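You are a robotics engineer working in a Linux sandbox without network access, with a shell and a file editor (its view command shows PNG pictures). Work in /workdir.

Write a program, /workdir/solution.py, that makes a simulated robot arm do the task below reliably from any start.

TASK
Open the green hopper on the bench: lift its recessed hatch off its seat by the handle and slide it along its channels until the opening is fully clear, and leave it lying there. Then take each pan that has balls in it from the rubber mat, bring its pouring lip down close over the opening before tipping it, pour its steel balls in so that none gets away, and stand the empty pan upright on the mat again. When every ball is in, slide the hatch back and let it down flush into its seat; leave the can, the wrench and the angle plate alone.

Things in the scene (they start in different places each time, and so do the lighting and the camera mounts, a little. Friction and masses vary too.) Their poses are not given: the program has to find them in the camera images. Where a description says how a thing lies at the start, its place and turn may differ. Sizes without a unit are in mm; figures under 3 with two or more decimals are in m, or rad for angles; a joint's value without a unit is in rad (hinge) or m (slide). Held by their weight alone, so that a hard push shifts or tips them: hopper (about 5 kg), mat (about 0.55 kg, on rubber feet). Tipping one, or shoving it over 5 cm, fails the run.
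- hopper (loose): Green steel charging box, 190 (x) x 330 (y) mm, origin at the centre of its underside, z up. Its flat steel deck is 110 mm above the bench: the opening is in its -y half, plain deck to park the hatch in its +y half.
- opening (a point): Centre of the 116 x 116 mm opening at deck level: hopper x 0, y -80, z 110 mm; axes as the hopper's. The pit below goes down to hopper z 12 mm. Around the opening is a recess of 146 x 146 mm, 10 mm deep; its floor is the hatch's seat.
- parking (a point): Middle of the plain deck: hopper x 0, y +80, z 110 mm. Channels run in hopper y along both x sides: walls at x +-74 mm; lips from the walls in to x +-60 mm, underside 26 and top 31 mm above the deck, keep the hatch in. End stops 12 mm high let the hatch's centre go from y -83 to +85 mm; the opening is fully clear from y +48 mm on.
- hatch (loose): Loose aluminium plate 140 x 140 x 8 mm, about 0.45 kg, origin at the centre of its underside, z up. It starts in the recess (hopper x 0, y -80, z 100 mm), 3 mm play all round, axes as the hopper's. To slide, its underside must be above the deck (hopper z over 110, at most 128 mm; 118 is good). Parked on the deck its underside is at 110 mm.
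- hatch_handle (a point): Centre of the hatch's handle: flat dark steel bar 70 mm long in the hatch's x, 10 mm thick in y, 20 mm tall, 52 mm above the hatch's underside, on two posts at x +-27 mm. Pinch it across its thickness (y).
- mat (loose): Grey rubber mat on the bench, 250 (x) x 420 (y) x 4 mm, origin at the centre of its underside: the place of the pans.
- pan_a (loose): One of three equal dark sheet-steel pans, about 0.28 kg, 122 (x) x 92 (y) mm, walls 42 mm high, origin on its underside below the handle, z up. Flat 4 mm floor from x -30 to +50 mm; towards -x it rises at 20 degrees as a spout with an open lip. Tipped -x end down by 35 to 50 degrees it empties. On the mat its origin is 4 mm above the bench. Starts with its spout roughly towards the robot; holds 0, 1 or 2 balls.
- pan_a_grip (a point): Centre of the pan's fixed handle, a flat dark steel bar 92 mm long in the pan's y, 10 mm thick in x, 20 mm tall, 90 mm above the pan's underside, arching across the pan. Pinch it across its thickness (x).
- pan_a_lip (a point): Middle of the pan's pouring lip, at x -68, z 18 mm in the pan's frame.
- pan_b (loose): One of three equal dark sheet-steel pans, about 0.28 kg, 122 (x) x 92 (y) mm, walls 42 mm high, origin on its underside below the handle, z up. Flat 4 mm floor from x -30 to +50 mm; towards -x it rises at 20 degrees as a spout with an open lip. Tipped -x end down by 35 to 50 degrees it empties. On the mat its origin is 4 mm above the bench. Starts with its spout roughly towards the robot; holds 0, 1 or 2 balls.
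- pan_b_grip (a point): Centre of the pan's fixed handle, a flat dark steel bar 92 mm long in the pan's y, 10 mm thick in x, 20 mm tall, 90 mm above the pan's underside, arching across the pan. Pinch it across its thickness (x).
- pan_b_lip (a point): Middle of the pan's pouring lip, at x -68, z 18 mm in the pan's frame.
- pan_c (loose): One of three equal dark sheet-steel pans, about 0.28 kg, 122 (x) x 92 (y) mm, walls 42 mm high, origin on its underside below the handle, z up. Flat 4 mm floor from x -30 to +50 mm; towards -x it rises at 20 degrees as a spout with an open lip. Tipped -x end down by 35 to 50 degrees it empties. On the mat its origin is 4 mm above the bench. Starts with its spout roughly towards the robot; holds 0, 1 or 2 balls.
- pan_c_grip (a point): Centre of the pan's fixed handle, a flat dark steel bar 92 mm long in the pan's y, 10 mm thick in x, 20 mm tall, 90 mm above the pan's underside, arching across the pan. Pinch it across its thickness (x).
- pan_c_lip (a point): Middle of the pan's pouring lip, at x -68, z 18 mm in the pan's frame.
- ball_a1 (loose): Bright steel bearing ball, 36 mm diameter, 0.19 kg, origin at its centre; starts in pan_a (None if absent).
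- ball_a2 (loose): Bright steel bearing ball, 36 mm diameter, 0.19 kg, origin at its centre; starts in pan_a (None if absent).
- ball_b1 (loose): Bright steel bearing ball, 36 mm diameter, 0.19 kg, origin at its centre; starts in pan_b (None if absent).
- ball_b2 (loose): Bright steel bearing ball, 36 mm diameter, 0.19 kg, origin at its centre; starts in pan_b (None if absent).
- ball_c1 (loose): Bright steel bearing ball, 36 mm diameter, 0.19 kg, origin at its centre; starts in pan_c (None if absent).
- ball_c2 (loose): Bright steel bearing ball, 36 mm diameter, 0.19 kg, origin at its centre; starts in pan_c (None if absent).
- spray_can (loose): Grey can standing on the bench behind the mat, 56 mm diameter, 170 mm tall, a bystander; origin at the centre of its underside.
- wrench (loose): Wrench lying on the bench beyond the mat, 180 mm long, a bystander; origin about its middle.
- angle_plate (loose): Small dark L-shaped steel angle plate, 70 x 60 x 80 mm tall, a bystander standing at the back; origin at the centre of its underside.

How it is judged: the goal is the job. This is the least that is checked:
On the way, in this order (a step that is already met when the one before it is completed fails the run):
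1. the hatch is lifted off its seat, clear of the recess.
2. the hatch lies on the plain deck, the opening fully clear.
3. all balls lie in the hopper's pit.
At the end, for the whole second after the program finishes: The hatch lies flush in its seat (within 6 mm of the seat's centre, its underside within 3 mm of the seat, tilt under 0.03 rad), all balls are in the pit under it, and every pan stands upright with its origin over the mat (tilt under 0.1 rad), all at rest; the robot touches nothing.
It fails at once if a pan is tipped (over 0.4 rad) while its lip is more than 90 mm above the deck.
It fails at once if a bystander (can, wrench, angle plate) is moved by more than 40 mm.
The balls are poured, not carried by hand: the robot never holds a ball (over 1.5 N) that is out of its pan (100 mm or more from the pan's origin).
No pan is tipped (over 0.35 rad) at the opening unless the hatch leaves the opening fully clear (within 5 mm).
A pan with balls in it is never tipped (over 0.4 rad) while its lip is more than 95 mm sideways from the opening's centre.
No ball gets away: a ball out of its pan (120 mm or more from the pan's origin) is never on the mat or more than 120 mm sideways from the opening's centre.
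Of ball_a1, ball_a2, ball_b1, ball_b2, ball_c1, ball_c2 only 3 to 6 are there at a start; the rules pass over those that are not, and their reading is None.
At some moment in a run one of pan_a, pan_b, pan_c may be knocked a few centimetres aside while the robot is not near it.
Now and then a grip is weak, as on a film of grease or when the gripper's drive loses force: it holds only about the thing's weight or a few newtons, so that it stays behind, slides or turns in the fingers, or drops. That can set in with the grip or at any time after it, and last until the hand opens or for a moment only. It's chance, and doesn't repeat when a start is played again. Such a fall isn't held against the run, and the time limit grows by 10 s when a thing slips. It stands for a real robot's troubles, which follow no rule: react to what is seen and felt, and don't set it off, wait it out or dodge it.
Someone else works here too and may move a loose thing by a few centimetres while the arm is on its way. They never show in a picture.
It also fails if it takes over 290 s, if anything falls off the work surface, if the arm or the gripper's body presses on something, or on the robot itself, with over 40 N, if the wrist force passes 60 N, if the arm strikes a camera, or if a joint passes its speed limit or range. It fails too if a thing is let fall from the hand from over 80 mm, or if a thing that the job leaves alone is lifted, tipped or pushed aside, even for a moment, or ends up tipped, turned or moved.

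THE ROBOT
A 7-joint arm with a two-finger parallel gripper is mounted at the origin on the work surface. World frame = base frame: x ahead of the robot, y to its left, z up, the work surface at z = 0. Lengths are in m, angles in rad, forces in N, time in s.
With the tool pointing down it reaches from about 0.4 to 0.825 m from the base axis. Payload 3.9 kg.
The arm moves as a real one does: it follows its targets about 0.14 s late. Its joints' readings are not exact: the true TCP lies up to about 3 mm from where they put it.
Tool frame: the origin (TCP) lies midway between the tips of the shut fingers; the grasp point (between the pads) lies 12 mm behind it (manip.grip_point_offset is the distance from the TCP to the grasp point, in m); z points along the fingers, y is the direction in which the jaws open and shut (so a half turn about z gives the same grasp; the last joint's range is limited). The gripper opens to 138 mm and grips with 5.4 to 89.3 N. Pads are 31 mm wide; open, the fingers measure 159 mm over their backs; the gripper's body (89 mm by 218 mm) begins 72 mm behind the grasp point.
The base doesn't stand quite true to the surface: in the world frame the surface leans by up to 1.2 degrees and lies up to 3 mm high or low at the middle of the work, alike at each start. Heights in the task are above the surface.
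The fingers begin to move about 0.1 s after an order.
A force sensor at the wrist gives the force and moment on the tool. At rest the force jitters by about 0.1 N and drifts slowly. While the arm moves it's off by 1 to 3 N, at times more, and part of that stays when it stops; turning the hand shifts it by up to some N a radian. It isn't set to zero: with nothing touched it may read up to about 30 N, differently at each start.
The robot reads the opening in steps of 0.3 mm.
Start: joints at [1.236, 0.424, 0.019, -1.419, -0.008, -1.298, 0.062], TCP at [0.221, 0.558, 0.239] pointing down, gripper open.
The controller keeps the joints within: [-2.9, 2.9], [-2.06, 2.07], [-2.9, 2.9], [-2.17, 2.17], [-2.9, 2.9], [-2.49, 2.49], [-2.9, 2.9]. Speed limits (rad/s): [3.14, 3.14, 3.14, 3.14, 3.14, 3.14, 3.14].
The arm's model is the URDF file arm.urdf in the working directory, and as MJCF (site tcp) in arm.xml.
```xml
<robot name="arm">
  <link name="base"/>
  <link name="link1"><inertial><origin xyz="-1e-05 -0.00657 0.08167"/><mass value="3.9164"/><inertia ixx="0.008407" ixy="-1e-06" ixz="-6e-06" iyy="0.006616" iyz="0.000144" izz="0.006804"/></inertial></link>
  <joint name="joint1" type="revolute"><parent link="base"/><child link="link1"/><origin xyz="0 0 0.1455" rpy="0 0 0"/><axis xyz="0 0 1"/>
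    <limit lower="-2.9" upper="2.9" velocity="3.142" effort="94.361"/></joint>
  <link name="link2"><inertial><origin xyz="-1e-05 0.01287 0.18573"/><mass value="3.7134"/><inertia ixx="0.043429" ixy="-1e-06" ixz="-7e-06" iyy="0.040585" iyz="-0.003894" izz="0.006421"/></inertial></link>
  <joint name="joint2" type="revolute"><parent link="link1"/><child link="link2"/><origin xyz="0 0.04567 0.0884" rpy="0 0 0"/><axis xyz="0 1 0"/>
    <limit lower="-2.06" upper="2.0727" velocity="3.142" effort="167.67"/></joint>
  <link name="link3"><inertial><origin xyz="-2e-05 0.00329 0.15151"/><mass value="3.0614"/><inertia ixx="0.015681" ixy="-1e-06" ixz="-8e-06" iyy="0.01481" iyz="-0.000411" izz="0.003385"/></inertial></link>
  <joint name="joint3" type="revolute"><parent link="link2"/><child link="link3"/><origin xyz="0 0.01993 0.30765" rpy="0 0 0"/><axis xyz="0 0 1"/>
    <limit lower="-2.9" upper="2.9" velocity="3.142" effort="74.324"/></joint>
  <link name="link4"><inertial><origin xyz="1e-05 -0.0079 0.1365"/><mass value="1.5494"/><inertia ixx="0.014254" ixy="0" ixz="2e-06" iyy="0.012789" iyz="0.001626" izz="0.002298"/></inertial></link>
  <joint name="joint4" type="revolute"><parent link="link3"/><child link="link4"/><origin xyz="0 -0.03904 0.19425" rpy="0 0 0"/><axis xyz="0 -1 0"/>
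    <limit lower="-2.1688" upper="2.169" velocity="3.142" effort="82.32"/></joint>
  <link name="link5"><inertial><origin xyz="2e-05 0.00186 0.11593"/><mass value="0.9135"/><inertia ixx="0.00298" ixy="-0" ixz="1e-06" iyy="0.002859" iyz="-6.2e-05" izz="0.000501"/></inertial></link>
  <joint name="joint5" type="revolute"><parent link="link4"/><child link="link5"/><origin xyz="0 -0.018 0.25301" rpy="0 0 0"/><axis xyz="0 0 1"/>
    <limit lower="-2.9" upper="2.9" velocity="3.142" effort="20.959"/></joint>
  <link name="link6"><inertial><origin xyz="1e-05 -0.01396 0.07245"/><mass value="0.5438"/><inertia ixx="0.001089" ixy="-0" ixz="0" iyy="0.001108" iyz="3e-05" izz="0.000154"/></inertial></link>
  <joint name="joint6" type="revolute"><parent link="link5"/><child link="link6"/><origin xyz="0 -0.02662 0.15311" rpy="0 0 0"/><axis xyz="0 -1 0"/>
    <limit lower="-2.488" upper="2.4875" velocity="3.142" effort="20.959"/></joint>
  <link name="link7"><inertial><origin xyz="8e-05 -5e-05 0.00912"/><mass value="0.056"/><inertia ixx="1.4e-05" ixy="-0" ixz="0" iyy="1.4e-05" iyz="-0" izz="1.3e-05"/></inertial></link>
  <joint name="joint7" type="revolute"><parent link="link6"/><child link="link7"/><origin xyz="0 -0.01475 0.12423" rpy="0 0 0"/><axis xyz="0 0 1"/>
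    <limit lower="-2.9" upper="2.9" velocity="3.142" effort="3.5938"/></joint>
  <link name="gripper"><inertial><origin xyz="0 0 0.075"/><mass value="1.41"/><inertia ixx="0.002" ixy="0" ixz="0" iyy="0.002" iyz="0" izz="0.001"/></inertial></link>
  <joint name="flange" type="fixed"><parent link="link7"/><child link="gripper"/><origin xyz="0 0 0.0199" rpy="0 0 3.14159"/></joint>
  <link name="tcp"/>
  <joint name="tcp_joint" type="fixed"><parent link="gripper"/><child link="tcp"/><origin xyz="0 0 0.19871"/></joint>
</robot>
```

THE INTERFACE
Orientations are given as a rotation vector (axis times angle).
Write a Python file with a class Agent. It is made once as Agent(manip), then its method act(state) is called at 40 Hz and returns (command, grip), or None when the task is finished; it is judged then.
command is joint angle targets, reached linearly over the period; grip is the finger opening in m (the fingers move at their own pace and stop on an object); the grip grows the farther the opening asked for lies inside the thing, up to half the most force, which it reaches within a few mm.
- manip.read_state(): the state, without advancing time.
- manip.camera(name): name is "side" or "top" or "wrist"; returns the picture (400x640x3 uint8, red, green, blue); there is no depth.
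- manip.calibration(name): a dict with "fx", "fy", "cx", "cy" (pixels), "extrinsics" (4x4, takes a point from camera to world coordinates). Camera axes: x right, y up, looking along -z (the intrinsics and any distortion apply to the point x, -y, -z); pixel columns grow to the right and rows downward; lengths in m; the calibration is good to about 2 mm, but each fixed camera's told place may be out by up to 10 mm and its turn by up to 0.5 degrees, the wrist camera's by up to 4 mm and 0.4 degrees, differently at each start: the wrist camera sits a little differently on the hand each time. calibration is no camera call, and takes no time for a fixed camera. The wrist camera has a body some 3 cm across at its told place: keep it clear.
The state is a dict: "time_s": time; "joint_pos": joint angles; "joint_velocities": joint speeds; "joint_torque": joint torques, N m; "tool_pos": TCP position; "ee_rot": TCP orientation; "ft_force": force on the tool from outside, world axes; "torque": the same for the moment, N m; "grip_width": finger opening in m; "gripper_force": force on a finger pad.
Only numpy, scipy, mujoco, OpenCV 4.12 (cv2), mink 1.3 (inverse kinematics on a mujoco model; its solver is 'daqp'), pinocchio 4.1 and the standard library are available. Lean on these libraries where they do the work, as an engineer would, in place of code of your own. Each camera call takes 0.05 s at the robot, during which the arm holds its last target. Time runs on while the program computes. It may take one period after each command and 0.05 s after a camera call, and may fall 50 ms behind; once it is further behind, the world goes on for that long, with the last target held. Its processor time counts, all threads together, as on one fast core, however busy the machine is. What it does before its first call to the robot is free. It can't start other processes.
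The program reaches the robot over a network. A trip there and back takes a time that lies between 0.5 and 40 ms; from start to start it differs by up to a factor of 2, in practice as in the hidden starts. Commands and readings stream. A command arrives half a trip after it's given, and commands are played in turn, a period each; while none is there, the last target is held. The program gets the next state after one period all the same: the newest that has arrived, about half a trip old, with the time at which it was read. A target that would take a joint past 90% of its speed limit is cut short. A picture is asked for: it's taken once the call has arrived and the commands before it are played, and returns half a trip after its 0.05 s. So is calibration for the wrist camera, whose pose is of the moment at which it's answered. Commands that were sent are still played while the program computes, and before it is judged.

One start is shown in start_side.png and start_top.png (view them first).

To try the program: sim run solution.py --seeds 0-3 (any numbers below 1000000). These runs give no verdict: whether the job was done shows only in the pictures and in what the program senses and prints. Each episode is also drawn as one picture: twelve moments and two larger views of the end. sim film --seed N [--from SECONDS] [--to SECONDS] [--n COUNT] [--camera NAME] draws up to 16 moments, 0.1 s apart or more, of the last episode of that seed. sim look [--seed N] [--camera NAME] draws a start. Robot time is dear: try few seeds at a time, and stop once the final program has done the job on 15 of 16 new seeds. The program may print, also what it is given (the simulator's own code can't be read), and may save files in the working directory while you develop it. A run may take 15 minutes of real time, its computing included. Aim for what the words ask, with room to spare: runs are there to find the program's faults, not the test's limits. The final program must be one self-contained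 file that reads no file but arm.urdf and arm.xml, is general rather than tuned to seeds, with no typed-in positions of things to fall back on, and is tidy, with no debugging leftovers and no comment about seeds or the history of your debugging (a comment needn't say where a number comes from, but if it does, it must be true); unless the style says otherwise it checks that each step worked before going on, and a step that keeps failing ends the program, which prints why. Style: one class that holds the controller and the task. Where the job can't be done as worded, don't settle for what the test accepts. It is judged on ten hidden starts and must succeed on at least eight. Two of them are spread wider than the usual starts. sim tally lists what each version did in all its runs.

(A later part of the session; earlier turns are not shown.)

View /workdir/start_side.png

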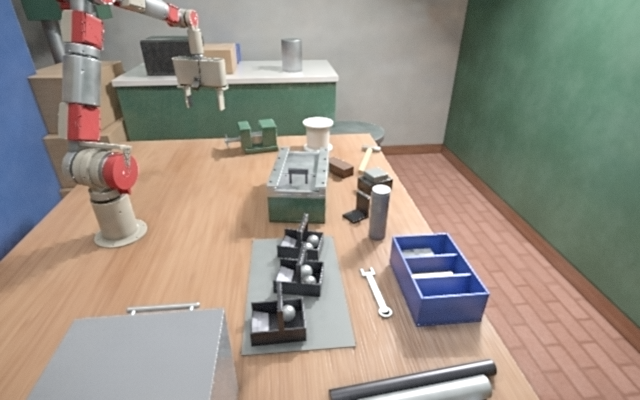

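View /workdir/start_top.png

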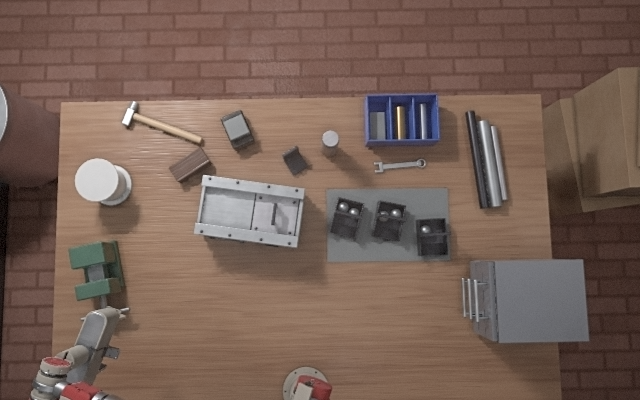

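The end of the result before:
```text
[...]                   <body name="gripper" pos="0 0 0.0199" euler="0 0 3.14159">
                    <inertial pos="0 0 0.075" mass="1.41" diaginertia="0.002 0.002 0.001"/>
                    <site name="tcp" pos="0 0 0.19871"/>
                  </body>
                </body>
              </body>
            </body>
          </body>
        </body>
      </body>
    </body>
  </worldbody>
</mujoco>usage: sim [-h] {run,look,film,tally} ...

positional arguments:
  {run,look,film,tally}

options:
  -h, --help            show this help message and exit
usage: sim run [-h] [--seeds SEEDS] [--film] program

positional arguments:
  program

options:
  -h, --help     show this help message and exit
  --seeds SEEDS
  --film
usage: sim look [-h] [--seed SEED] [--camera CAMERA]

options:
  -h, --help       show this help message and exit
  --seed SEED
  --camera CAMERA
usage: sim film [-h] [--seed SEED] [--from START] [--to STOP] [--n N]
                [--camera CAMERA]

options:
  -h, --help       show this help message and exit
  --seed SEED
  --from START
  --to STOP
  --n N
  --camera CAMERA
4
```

```bash
cd /workdir; for s in 1 2 3 4; do sim look --seed $s --camera top; done; sim look --seed 1 --camera wrist; sim look --seed 1 --camera side; ls -la . pics; sim tally; python3 -c "import cv2,mink,scipy,mujoco;print(mujoco.__version__)"; python3 -c "import matplotlib"
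```

```text
picture: /workdir/pics/look_1.png
picture: /workdir/pics/look_2.png
picture: /workdir/pics/look_3.png
picture: /workdir/pics/look_4.png
picture: /workdir/pics/look_5.png
picture: /workdir/pics/look_6.png
.:
total 676
drwxr-xr-x  3 agent agent   4096 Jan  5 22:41 .
drwxr-xr-x 23 root  root    4096 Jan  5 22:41 ..
-rw-r--r--  1 agent agent   3475 Jan  1  1970 arm.urdf
-rw-r--r--  1 agent agent   2416 Jan  1  1970 arm.xml
drwxr-xr-x  2 agent agent   4096 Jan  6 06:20 pics
-rw-r--r--  1 agent agent 329636 Jan  1  1970 start_side.png
-rw-r--r--  1 agent agent 336258 Jan  1  1970 start_top.png

pics:
total 1972
drwxr-xr-x 2 agent agent   4096 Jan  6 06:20 .
drwxr-xr-x 3 agent agent   4096 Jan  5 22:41 ..
-rw-r--r-- 1 agent agent 334655 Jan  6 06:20 look_1.png
-rw-r--r-- 1 agent agent 344672 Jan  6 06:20 look_2.png
-rw-r--r-- 1 agent agent 340243 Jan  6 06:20 look_3.png
-rw-r--r-- 1 agent agent 337862 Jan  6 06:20 look_4.png
-rw-r--r-- 1 agent agent 324623 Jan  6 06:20 look_5.png
-rw-r--r-- 1 agent agent 315290 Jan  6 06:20 look_6.png
no runs yet
3.10.0
Traceback (most recent call last):
  File "<string>", line 1, in <module>
    import matplotlib
ModuleNotFoundError: No module named 'matplotlib'
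```

```bash
cd /workdir; mkdir -p dev; python3 -c "
import cv2,numpy as np
I=[cv2.imread(f'pics/look_{i}.png') for i in range(1,7)]
cv2.imwrite('dev/m.png',np.vstack([np.hstack(I[i:i+2]) for i in (0,2,4)]))"
```

View /workdir/dev/m.png

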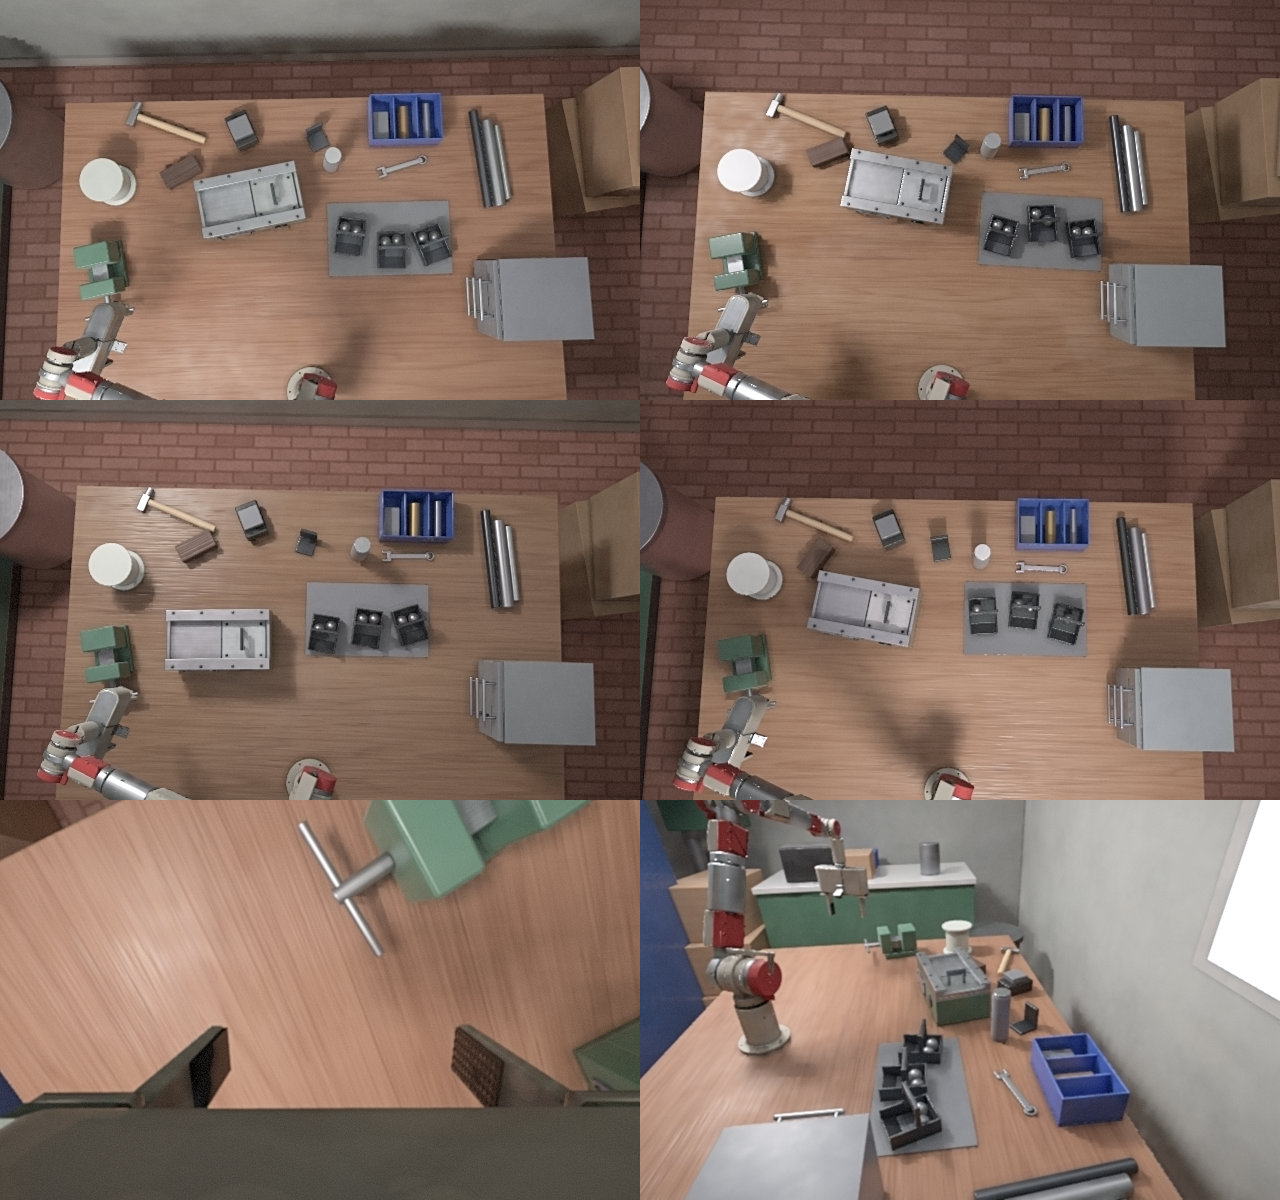

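```bash
cd /workdir; cat > p0.py <<'E'
import numpy as np, time, os
from scipy.spatial.transform import Rotation as R
np.set_printoptions(precision=4,suppress=True,linewidth=150)
class Agent:
    def __init__(s,m):
        s.m=m
        st=m.read_state(); print(st, m.grip_point_offset, [a for a in dir(m) if a[0]!='_'])
        for c in ('top','side','wrist'): print(c,m.calibration(c))
        T=np.eye(4);T[:3,:3]=R.from_rotvec(st['ee_rot']).as_matrix();T[:3,3]=st['tool_pos']
        print(T);print(np.linalg.inv(T)@np.array(m.calibration('wrist')['extrinsics']))
    def act(s,st): return None
E
sim run p0.py --seeds 1
```

```text
seed 1: ran (1.38 s)
  peaks (forces smoothed over 0.04 s; joint_speed as a share of its limit): {'wrist_N': 2.76, 'joint_speed': 0.01}
  printed:
    {'time_s': 0.0, 'joint_pos': array([ 1.231 ,  0.4334,  0.0259, -1.4275, -0.0038, -1.2945,  0.0626]), 'joint_velocities': array([-0.0036, -0.0339, -0.0044,  0.0318, -0.0068,  0.0175, -0.0044]), 'joint_torque': array([ -0.2115, -28.1614,  -0.6703,  12.1593,  -0.6957,  -0.2058,   0.07  ]), 'tool_pos': array([0.218 , 0.5566, 0.2295]), 'ee_rot': array([ 2.5967,  1.7633, -0.0239]), 'ft_force': array([  1.6573, -10.1353,  -4.6532]), 'torque': array([-0.1128,  0.0341, -0.1245]), 'gripper_force': 0.0, 'grip_width': 0.137535} 0.0115 ['Unreachable', 'calibration', 'camera', 'grip_point_offset', 'read_state']
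    top {'fx': 522.6888993555659, 'fy': 522.6888993555659, 'cx': 310.72634238318966, 'cy': 195.71478283466197, 'extrinsics': array([[-0.0199,  0.9916, -0.128 ,  0.4086],
           [-0.9998, -0.02  ,  0.0001,  0.0037],
           [-0.0025,  0.128 ,  0.9918,  1.7931],
           [ 0.    ,  0.    ,  0.    ,  1.    ]])}
    side {'fx': 372.00242359647575, 'fy': 372.00242359647575, 'cx': 317.62651157613374, 'cy': 197.5034926814842, 'extrinsics': array([[ 0.9939,  0.0683, -0.0871,  0.53  ],
           [-0.1096,  0.4925, -0.8634, -1.0478],
           [-0.0161,  0.8676,  0.497 ,  0.7059],
           [ 0.    ,  0.    ,  0.    ,  1.    ]])}
    wrist {'fx': 307.65426152974356, 'fy': 307.65426152974356, 'cx': 323.22341760122487, 'cy': 200.84117988891032, 'extrinsics': array([[ 0.9298,  0.3534,  0.1028,  0.2343],
           [-0.3679,  0.8982,  0.2405,  0.6324],
           [-0.0073, -0.2615,  0.9652,  0.4081],
           [ 0.    ,  0.    ,  0.    ,  1.    ]])}
    [[ 0.3688  0.9295 -0.0111  0.218 ]
     [ 0.9294 -0.3689 -0.0108  0.5566]
     [-0.0141 -0.0064 -0.9999  0.2295]
     [ 0.      0.      0.      1.    ]]
    [[ 0.0007  0.9683  0.2496  0.0739]
     [ 1.     -0.0009  0.0008 -0.0138]
     [ 0.001   0.2496 -0.9683 -0.1785]
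     [ 0.      0.      0.      1.    ]]
1 run
```

```bash
cd /workdir; cat > p1.py <<'E'
import numpy as np, pickle, mujoco, mink, os
from scipy.spatial.transform import Rotation as R
def down(y): return R.from_euler('z',y).as_matrix()@np.diag([1,-1,-1.])
class Agent:
    def __init__(s,m):
        s.m=m; s.model=mujoco.MjModel.from_xml_path('arm.xml'); s.cfg=mink.Configuration(s.model)
        s.st=m.read_state(); s.cfg.update(s.st['joint_pos'])
        s.t=mink.FrameTask('tcp','site',1.,0.5); s.po=mink.PostureTask(s.model,[0,0,.01,0,.01,0,0]); s.po.set_target(np.zeros(7))
        T=s.cfg.get_transform_frame_to_world('tcp','site').as_matrix(); s.p=T[:3,3]; s.R=T[:3,:3]
        s.g=s.run(); s.D=[]; s.w=.138; s.L=[]
    def move(s,p,Rm,T):
        p0,R0=s.p,s.R; rv=R.from_matrix(Rm@R0.T).as_rotvec(); n=int(T*40)
        for i in range(1,n+21):
            u=min(1,i/n); u=u**3*(10-15*u+6*u*u)
            s.p=p0+(np.array(p)-p0)*u; s.R=R.from_rotvec(rv*u).as_matrix()@R0
            s.t.set_target(mink.SE3.from_rotation_and_translation(mink.SO3.from_matrix(s.R),s.p))
            for k in range(2): s.cfg.integrate_inplace(mink.solve_ik(s.cfg,[s.t,s.po],.025,'daqp',1e-6),.025)
            s.L.append((s.p,s.st))
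            yield s.cfg.q,s.w
    def snap(s,c): s.D.append((c,s.m.camera(c),s.m.calibration(c),s.m.read_state()))
    def run(s):
        s.snap('top');s.snap('side')
        for p,y,T,w in [((.45,.35,.36),.5,2,.138),((.6,.2,.32),0,1.5,.138),((.6,.2,.30),1.57,2,.138),((.6,.2,.3),-1.2,3,.06),((.62,.12,.22),0,2,.06),((.53,-.25,.3),0,2.5,.138),((.53,-.25,.27),1.57,2,.138),((.53,-.14,.16),1.57,1.5,.06),((.5,-.28,.16),1.57,1.5,.06),((.52,-.39,.2),1.57,1.5,.01)]:
            s.w=w
            yield from s.move(p,down(y),T); s.snap('wrist')
        s.snap('top');s.snap('side')
        pickle.dump((s.D,s.L),open('dev/d%d.pkl'%int(s.D[0][2]['fx']*100),'wb'))
    def act(s,st):
        s.st=st; return next(s.g,None)
E
sim run p1.py --seeds 1-2; ls dev; python3 -c "
import cv2,numpy as np,pickle,glob
for k,f in enumerate(sorted(glob.glob('dev/d*.pkl'))):
  D,L=pickle.load(open(f,'rb'));I=[d[1][...,::-1] for d in D[2:]]
  cv2.imwrite(f'dev/m{k}.png',np.vstack([np.hstack(I[i:i+3]) for i in (0,3,6,9)]))"
```

View /workdir/dev/m0.png

View /workdir/dev/m1.png

```text
seed 1: ran (27.57 s, 0.07 s of it while the program computed)
  peaks (forces smoothed over 0.04 s; joint_speed as a share of its limit): {'wrist_N': 3.1, 'joint_speed': 0.56}
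seed 2: ran (27.33 s)
  peaks (forces smoothed over 0.04 s; joint_speed as a share of its limit): {'wrist_N': 3.13, 'joint_speed': 0.56}
seed 1 drawn, picture: /workdir/pics/film_3_1.png
seed 2 drawn, picture: /workdir/pics/film_3_2.png
2 run
d52268.pkl
m.png
```

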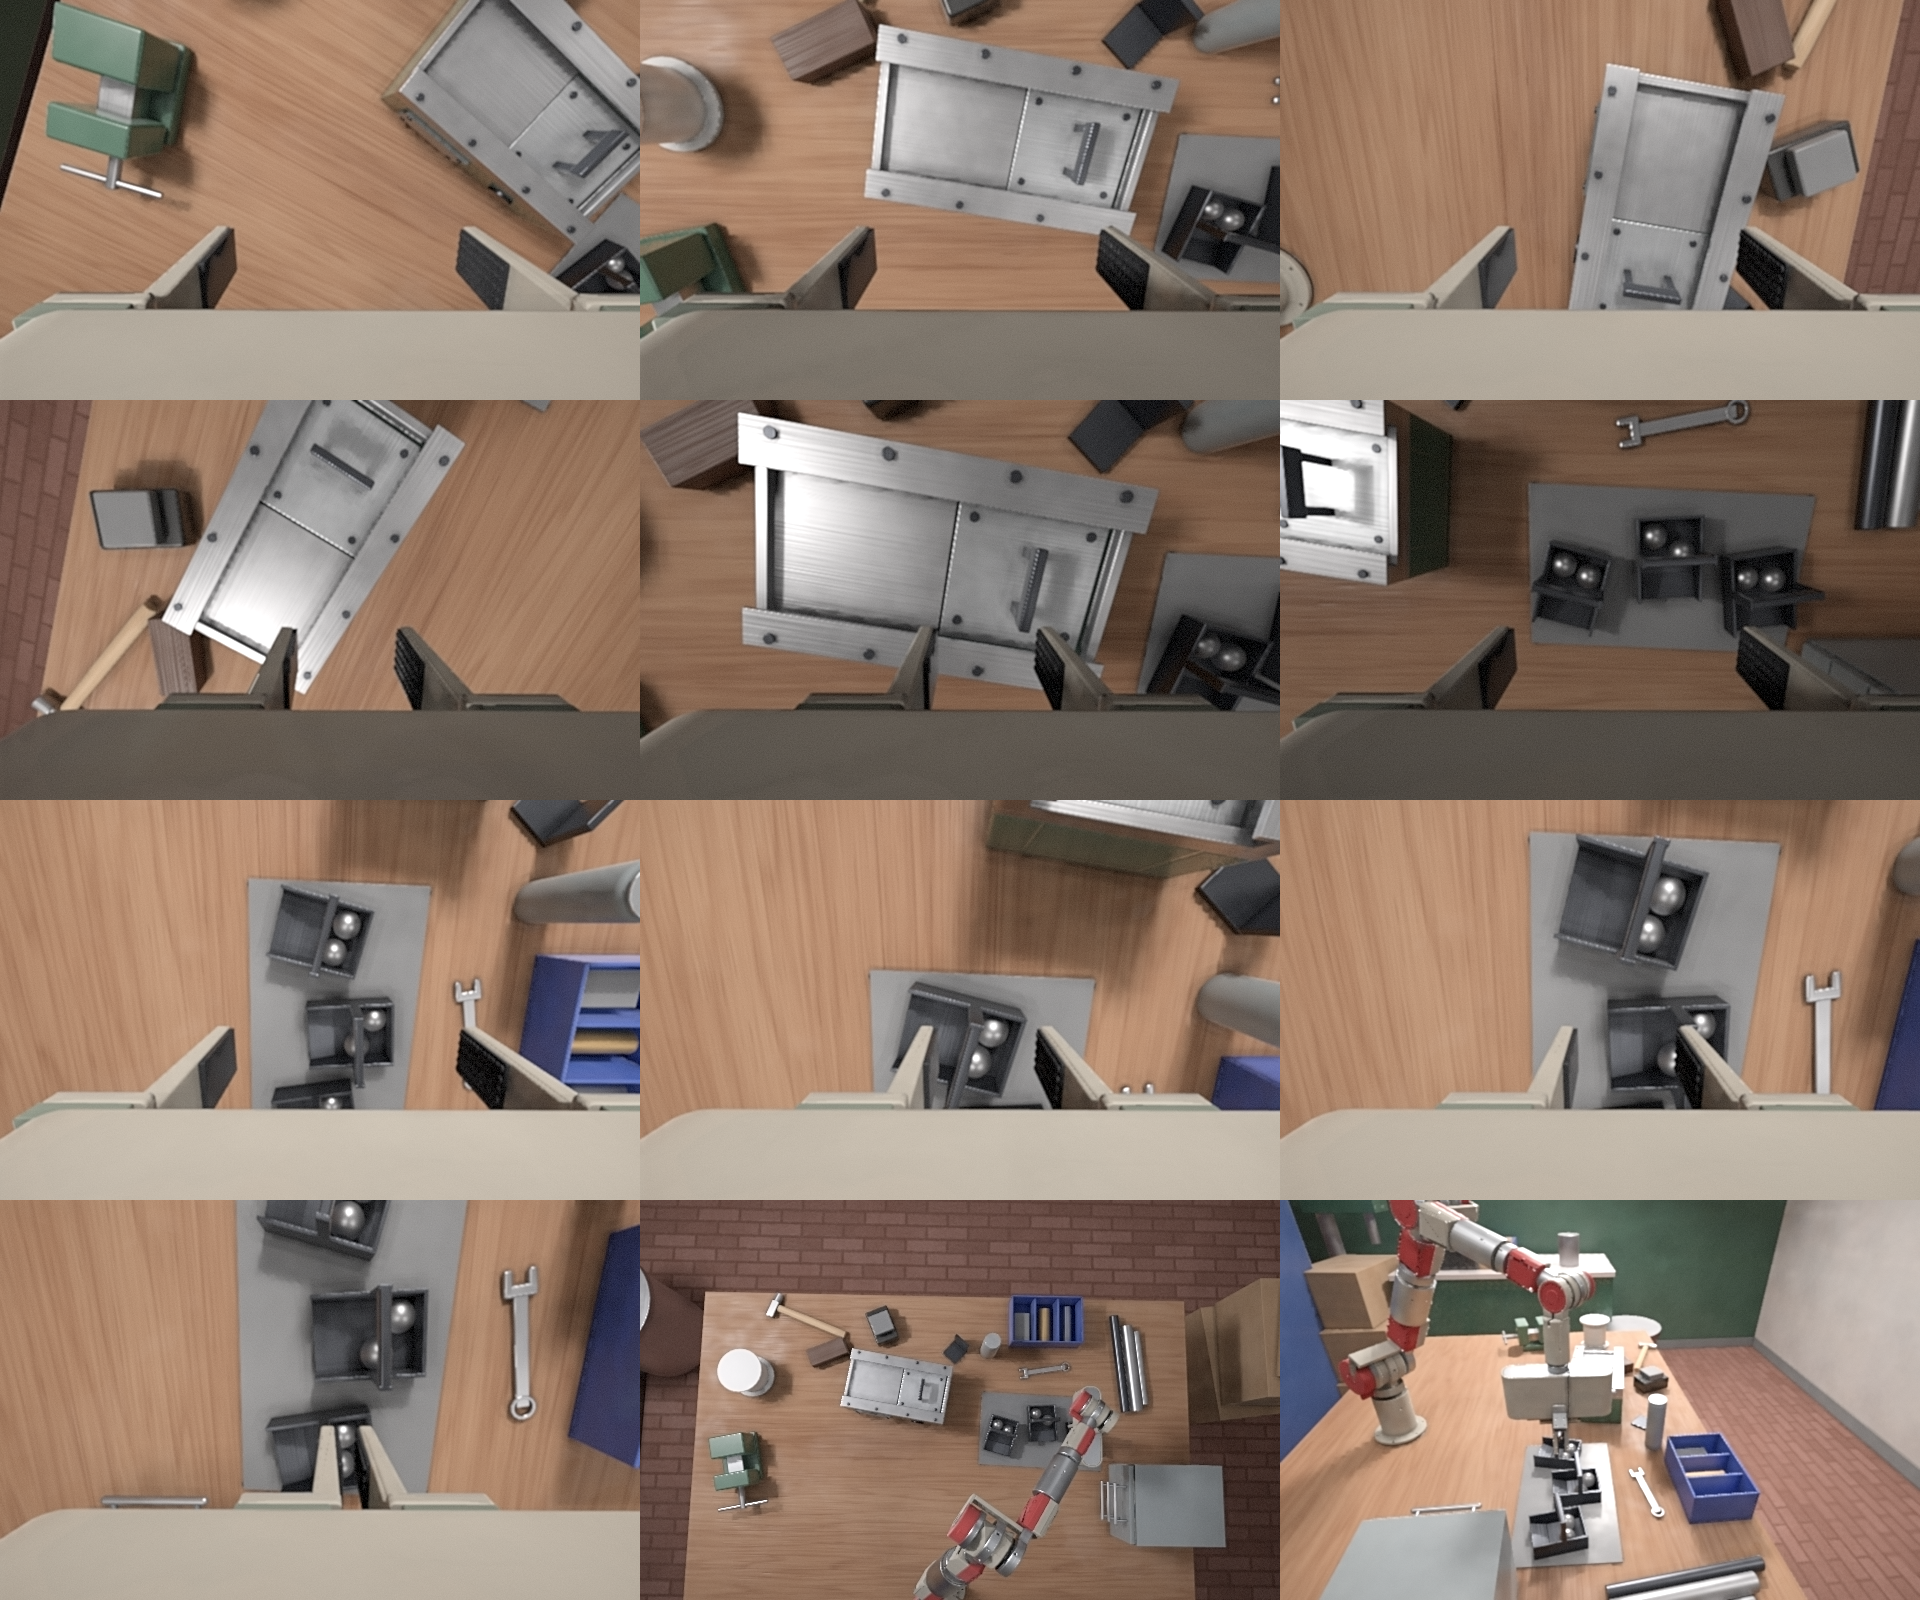

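```text
The path /workdir/dev/m1.png does not exist. Please provide a valid path.
```

```bash
cd /workdir; python3 -c "
import cv2,numpy as np,pickle,glob
from scipy.spatial.transform import Rotation as R
np.set_printoptions(precision=4,suppress=True,linewidth=170)
D,L=pickle.load(open('dev/d52268.pkl','rb'))
def z(i,x,y,w,h): return cv2.resize(D[i][1][y:y+h,x:x+w,::-1],(900,750),interpolation=cv2.INTER_CUBIC)
cv2.imwrite('dev/m.png',np.vstack([np.hstack([z(6,280,60,270,225),z(11,280,60,180,150)]),np.hstack([z(10,260,25,180,150),z(0,180,90,300,250)])]))
for c,_,k,st in D:
  if c=='wrist':
    T=np.eye(4);T[:3,:3]=R.from_rotvec(st['ee_rot']).as_matrix();T[:3,3]=st['tool_pos']
    X=np.linalg.inv(T)@k['extrinsics'];print(X[:3,3],R.from_matrix(X[:3,:3]).as_rotvec(),st['tool_pos'],st['ft_force'],st['torque'],st['joint_pos'].round(2))
for p,st in L[100:200:4]: print(st['time_s'],p-st['tool_pos'],st['ft_force'])
"
```

View /workdir/dev/m.png

```text
[ 0.0739 -0.014  -0.179 ] [2.0893 2.0865 0.2647] [0.4501 0.3496 0.36  ] [ -0.6251  -4.0092 -16.8619] [ 0.2372  0.097  -0.0335] [ 0.72  0.33 -0.   -1.25  0.   -1.56  0.22]
[ 0.0739 -0.014  -0.179 ] [2.0893 2.0866 0.2647] [0.6    0.2007 0.32  ] [ -0.5564  -4.4977 -16.8142] [ 0.232  -0.0244 -0.0062] [ 0.37  0.47  0.   -1.15 -0.   -1.52  0.37]
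[ 0.0739 -0.014  -0.179 ] [2.0893 2.0866 0.2647] [0.6    0.2002 0.3002] [ -0.3673  -3.7574 -16.9121] [ 0.055   0.2573 -0.0662] [ 0.37  0.47  0.   -1.2   0.   -1.48 -1.2 ]
[ 0.0739 -0.014  -0.179 ] [2.0893 2.0866 0.2647] [0.6    0.1999 0.3   ] [ -0.8522  -4.0096 -16.8819] [ 0.0619 -0.2133  0.0515] [ 0.37  0.47  0.   -1.2   0.   -1.48  1.58]
[ 0.0739 -0.014  -0.179 ] [2.0893 2.0866 0.2647] [0.62   0.1196 0.2199] [ -0.6746  -4.0402 -16.823 ] [ 0.2505 -0.0151 -0.0017] [ 0.24  0.5  -0.   -1.35  0.   -1.29  0.24]
[ 0.0739 -0.014  -0.179 ] [2.0893 2.0866 0.2647] [ 0.5298 -0.2502  0.3   ] [ -0.7357  -4.298  -16.8094] [ 0.2449 -0.0255 -0.0052] [-0.38  0.37 -0.   -1.34  0.   -1.43 -0.38]
[ 0.0739 -0.014  -0.1791] [2.0894 2.0865 0.2647] [ 0.5301 -0.25    0.2701] [ -0.4107  -3.8121 -16.9409] [ 0.0535  0.2498 -0.0672] [-0.38  0.38  0.   -1.4  -0.   -1.36 -1.95]
[ 0.0739 -0.014  -0.179 ] [2.0893 2.0866 0.2647] [ 0.5296 -0.1418  0.16  ] [ -0.5163  -3.8635 -16.8979] [ 0.051   0.2584 -0.0615] [-0.2   0.39  0.   -1.68 -0.   -1.07 -1.77]
[ 0.0739 -0.014  -0.179 ] [2.0893 2.0866 0.2647] [ 0.5003 -0.2795  0.16  ] [ -0.5028  -3.8755 -16.7047] [ 0.0439  0.2457 -0.0572] [-0.45  0.43  0.   -1.61 -0.   -1.09 -2.02]
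[ 0.0739 -0.014  -0.179 ] [2.0893 2.0866 0.2647] [ 0.5194 -0.3907  0.2001] [ -0.5018  -3.9026 -16.7629] [ 0.0525  0.2562 -0.0643] [-0.59  0.55 -0.   -1.32 -0.   -1.27 -2.16]
2.65 [-0.0001  0.0004  0.    ] [ -0.6268  -4.0276 -16.9139]
2.875 [ 0.0006 -0.0004 -0.0002] [ -0.6596  -4.1028 -16.899 ]
2.975 [ 0.004  -0.0039 -0.001 ] [ -0.8429  -3.798  -16.8309]
3.075 [ 0.0099 -0.0097 -0.0027] [ -0.8374  -3.8956 -16.6564]
3.175 [ 0.0183 -0.018  -0.0044] [ -0.9623  -4.3725 -16.6132]
3.275 [ 0.026  -0.0272 -0.0062] [ -1.5613  -2.2755 -17.5368]
3.375 [ 0.0299 -0.0304 -0.0073] [ -1.4693  -4.2816 -15.3061]
3.475 [ 0.0336 -0.034  -0.0082] [ -2.2129  -3.3489 -17.1697]
3.575 [ 0.0351 -0.0356 -0.0088] [  0.0406  -3.3116 -16.0883]
3.675 [ 0.0344 -0.0349 -0.0086] [ -1.5837  -6.0715 -15.7927]
3.775 [ 0.0312 -0.0316 -0.0077] [ -2.0574  -2.5274 -16.4851]
3.875 [ 0.0255 -0.0244 -0.0063] [ -1.1551  -2.8497 -15.3574]
3.975 [ 0.0174 -0.0128 -0.0045] [  0.8412  -4.8711 -17.139 ]
4.075 [ 0.0108 -0.0056 -0.003 ] [  1.1501  -5.8026 -17.6659]
4.175 [ 0.0057 -0.0039 -0.0013] [ -1.9814  -2.6708 -16.975 ]
4.275 [ 0.0018 -0.0012 -0.0004] [ -0.1619  -3.5831 -16.6329]
4.375 [ 0.0002 -0.0003 -0.0001] [ -0.9949  -3.8937 -16.8836]
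4.475 [-0.     -0.0005 -0.0002] [ -0.7905  -3.9296 -16.5497]
4.575 [-0.0001 -0.0005 -0.0002] [ -0.5609  -3.9118 -16.6137]
4.675 [ 0.     -0.0007 -0.0001] [ -0.7067  -4.1171 -16.5744]
4.775 [ 0.     -0.0008 -0.0001] [ -0.3659  -3.9761 -16.8952]
4.9917 [ 0.0001 -0.0009 -0.    ] [ -0.8158  -4.245  -17.0092]
5.0917 [ 0.0001 -0.0009 -0.0002] [ -0.6551  -4.1192 -16.8898]
5.1917 [ 0.     -0.0009 -0.0006] [ -0.4714  -4.2784 -17.1615]
5.2917 [ 0.0001 -0.0009 -0.0013] [ -0.8653  -3.8378 -17.1544]
```

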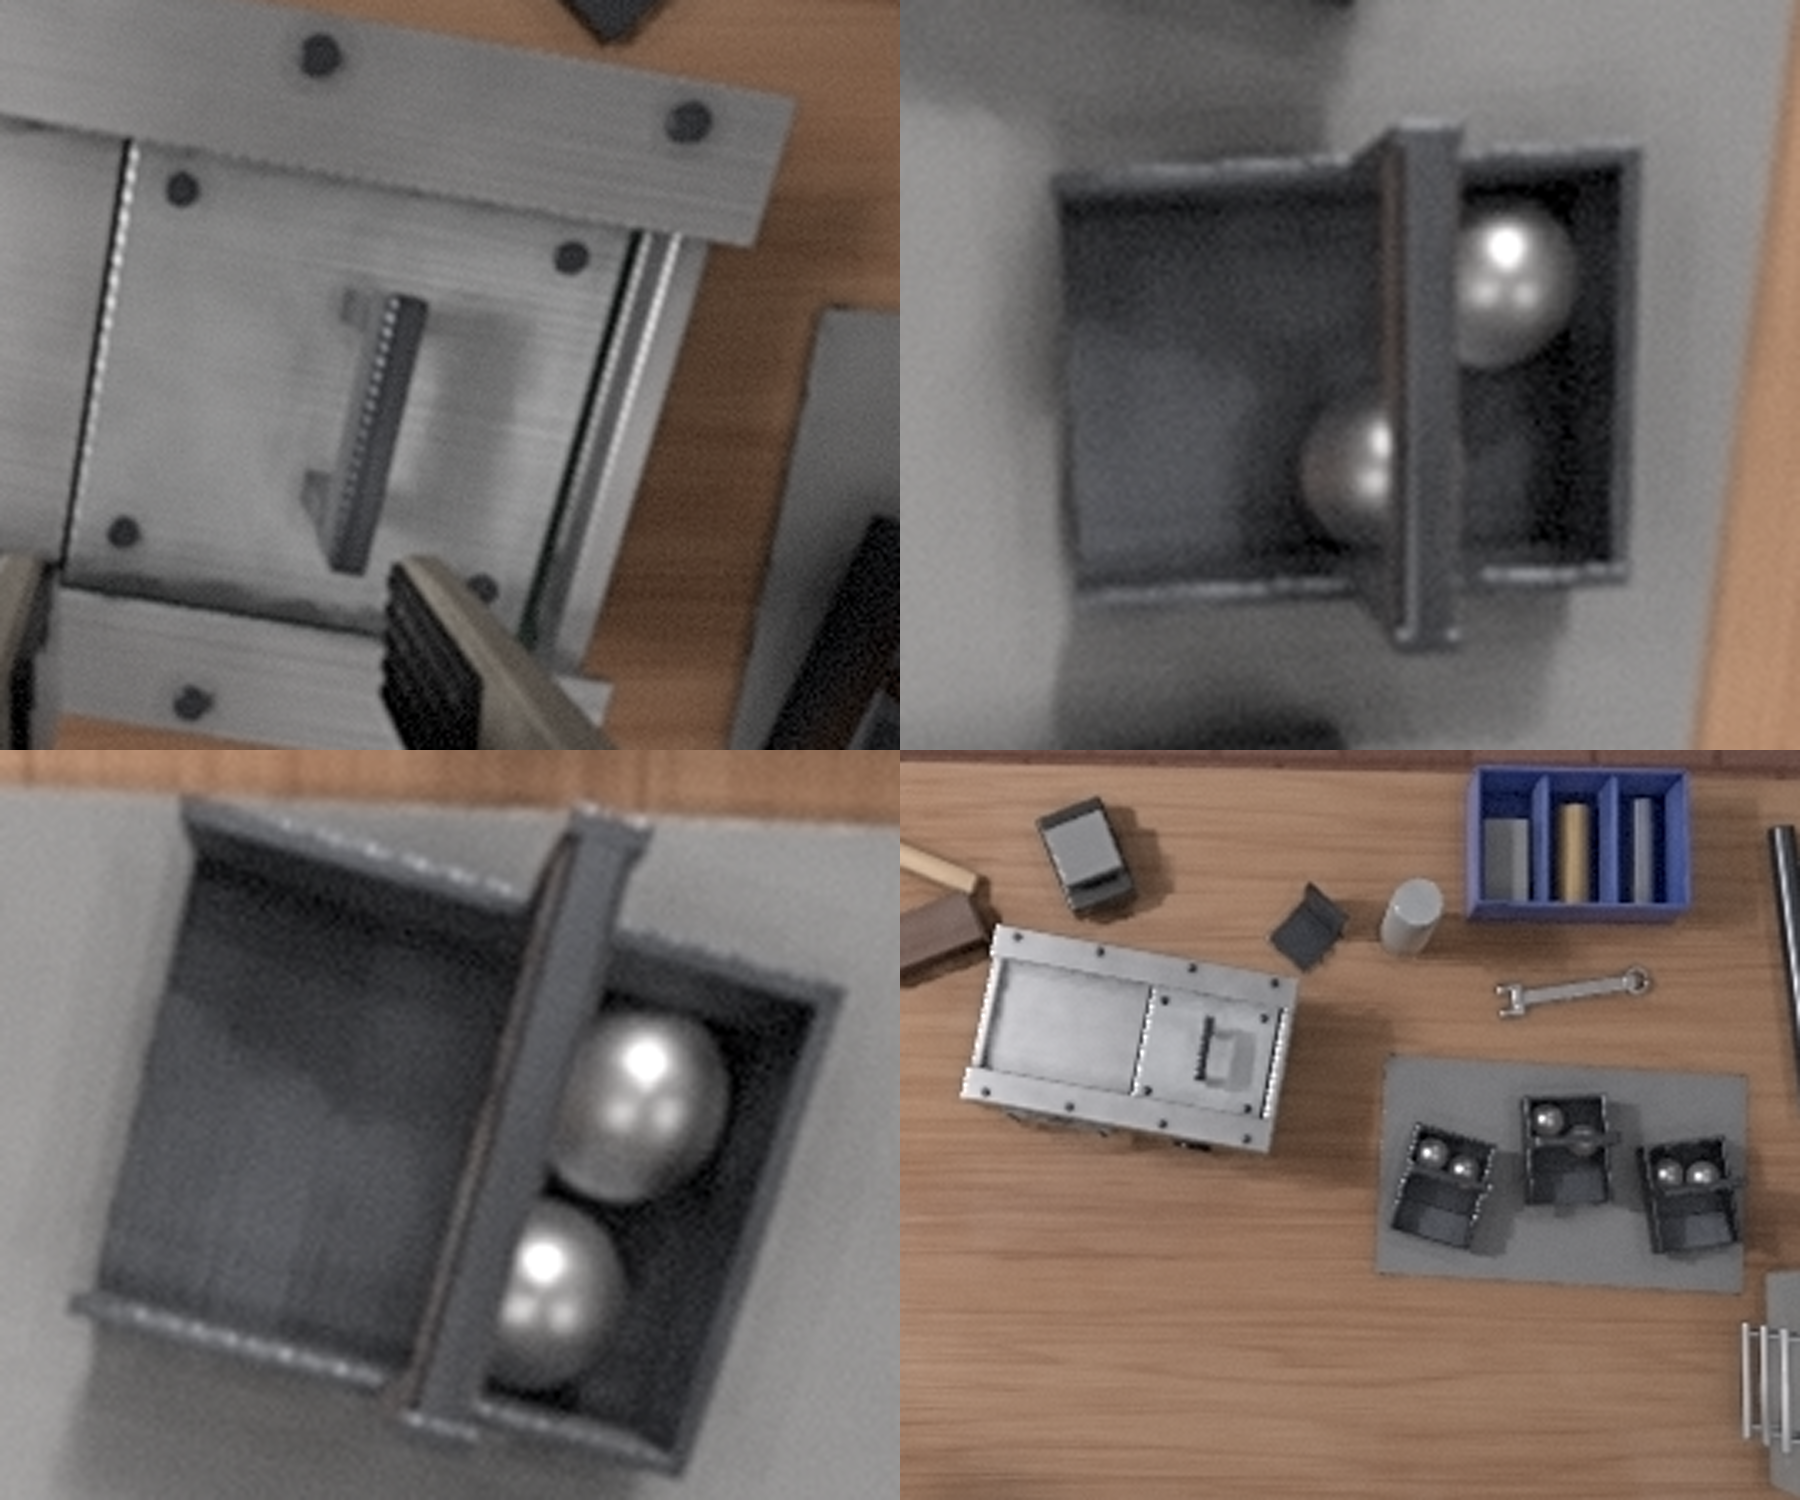

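```bash
cd /workdir; cat > dev/geo.py <<'E'
import cv2,numpy as np,pickle
from scipy.spatial.transform import Rotation as R
from scipy.optimize import least_squares
from scipy import ndimage as nd
np.set_printoptions(precision=2,suppress=True,linewidth=170)
D,L=pickle.load(open('dev/d52268.pkl','rb'))
def T(v):
    M=np.eye(4);M[:3,:3]=R.from_rotvec(v[3:]).as_matrix();M[:3,3]=v[:3];return M
def proj(k,E,P,k1=0):
    c=(P-E[:3,3])@E[:3,:3];x=c[:,0]/-c[:,2];y=c[:,1]/c[:,2];s=1+k1*(x*x+y*y)
    return np.c_[k['fx']*x*s+k['cx'],k['fy']*y*s+k['cy']]
def back(k,uv,z):
    E=k['extrinsics'];d=E[:3,:3]@[(uv[0]-k['cx'])/k['fx'],-(uv[1]-k['cy'])/k['fy'],-1];return E[:3,3]+d*(z-E[2,3])/d[2]
uv=[(263,38),(346,54),(436,70),(516,85),(247,191),(319,204),(400,218),(470,230),(399,101),(487,117),(381,181),(463,195)]
P=np.array([back(D[3][2],u,.143 if i<8 else .108) for i,u in enumerate(uv)])
obs=[]
for i in range(2,8):
    g=np.log(cv2.cvtColor(D[i][1],cv2.COLOR_RGB2GRAY)+8.);r=cv2.GaussianBlur(g,(0,0),4.5)-cv2.GaussianBlur(g,(0,0),2.5)
    for j,u in enumerate(proj(D[i][2],D[i][2]['extrinsics'],P)):
        x,y=u.round().astype(int)
        if not(12<x<628 and 12<y<295):continue
        w=r[y-7:y+8,x-7:x+8];a,b=np.unravel_index(w.argmax(),w.shape)
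        if w.max()<.1 or a in(0,14) or b in (0,14):continue
        f=lambda m,c,p:.5*(m-p)/(m-2*c+p)
        obs.append((i,j,x-7+b+f(*w[a,b-1:b+2]),y-7+a+f(*w[a-1:a+2,b])))
def res(v):
    Q=v[7:].reshape(-1,3)
    return np.r_[np.concatenate([proj(D[i][2],D[i][2]['extrinsics']@T(v[:6]),Q[j:j+1],v[6])[0]-(x,y) for i,j,x,y in obs]),v[:3]/.01,v[3:6]/.015]
s=least_squares(res,np.r_[np.zeros(7),P.ravel()],loss='cauchy',f_scale=.4,x_scale=.001)
print(s.x[:7]*1000,np.median(abs(s.fun)),len(obs));print(s.fun)
Q=s.x[7:].reshape(-1,3);c=Q[:8].mean(0);U,S,V=np.linalg.svd(Q[:8]-c);print(c*1000,V*100);print((Q-c)@V.T*1000)
E
python3 dev/geo.py; for s in $(seq 5 24); do sim look --seed $s --camera top >/dev/null; done; python3 -c "
import cv2,numpy as np
I=[cv2.imread(f'pics/look_{i}.png')[80:340,130:560] for i in range(7,27)]
cv2.imwrite('dev/m.png',np.vstack([np.hstack(I[i:i+4]) for i in range(0,20,4)]))"
```

View /workdir/dev/m.png

```text
[ 0.14  4.75  0.58 -5.11  1.2   4.11 -5.39] 0.11210649331331979 51
[ 0.06  0.03 -0.26  0.03  0.03  0.04 -0.05  0.11 -0.   -0.41 -0.02 -0.    0.07 -0.27 -0.37  0.92 -0.23  0.6  -0.21  0.11  0.02  0.28 -0.07 -0.14  0.03  0.07  0.03 -0.05
  0.05 -0.12  0.16  0.22  0.12  0.1   0.23  0.07  0.18 -0.11  0.64 -0.14 -0.28  0.21 -0.04 -0.13  0.28 -0.06  0.29  0.06  0.15 -0.13 -0.03  0.16  0.19 -0.1   0.63  0.2
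 -0.01 -0.02 -0.02 -0.1   0.12 -0.03 -0.03 -0.22  0.16  0.16 -0.08 -0.03  0.16 -0.01  0.11 -0.06 -0.01 -0.01 -0.11 -0.25 -4.95 -0.65 -3.96 -1.23  0.04  1.05 -0.02 -0.05
 -1.96  0.28  0.09  0.04 -0.39 -0.22 -0.08 -0.02 -0.14 -0.06 -0.22  0.06 -0.56  0.13  0.03  0.2  -0.05 -0.06  0.01  0.47  0.06 -0.34  0.08  0.27]
[656.36 155.65 137.18] [[-11.21 -99.36  -1.7 ]
 [ 99.36 -11.18  -1.83]
 [ -1.62   1.89 -99.97]]
[[-137.15   91.09   -1.54]
 [ -46.77   87.16   -1.79]
 [  53.55   82.66   -3.83]
 [ 152.09   80.99    7.04]
 [-145.2   -78.9     3.8 ]
 [ -55.34  -83.23    1.04]
 [  44.76  -88.03   -0.92]
 [ 134.06  -91.73   -3.8 ]
 [  26.62   49.46   30.15]
 [ 135.83   44.02   26.07]
 [  21.34  -50.64   30.96]
 [ 131.05  -55.63   28.53]]
```

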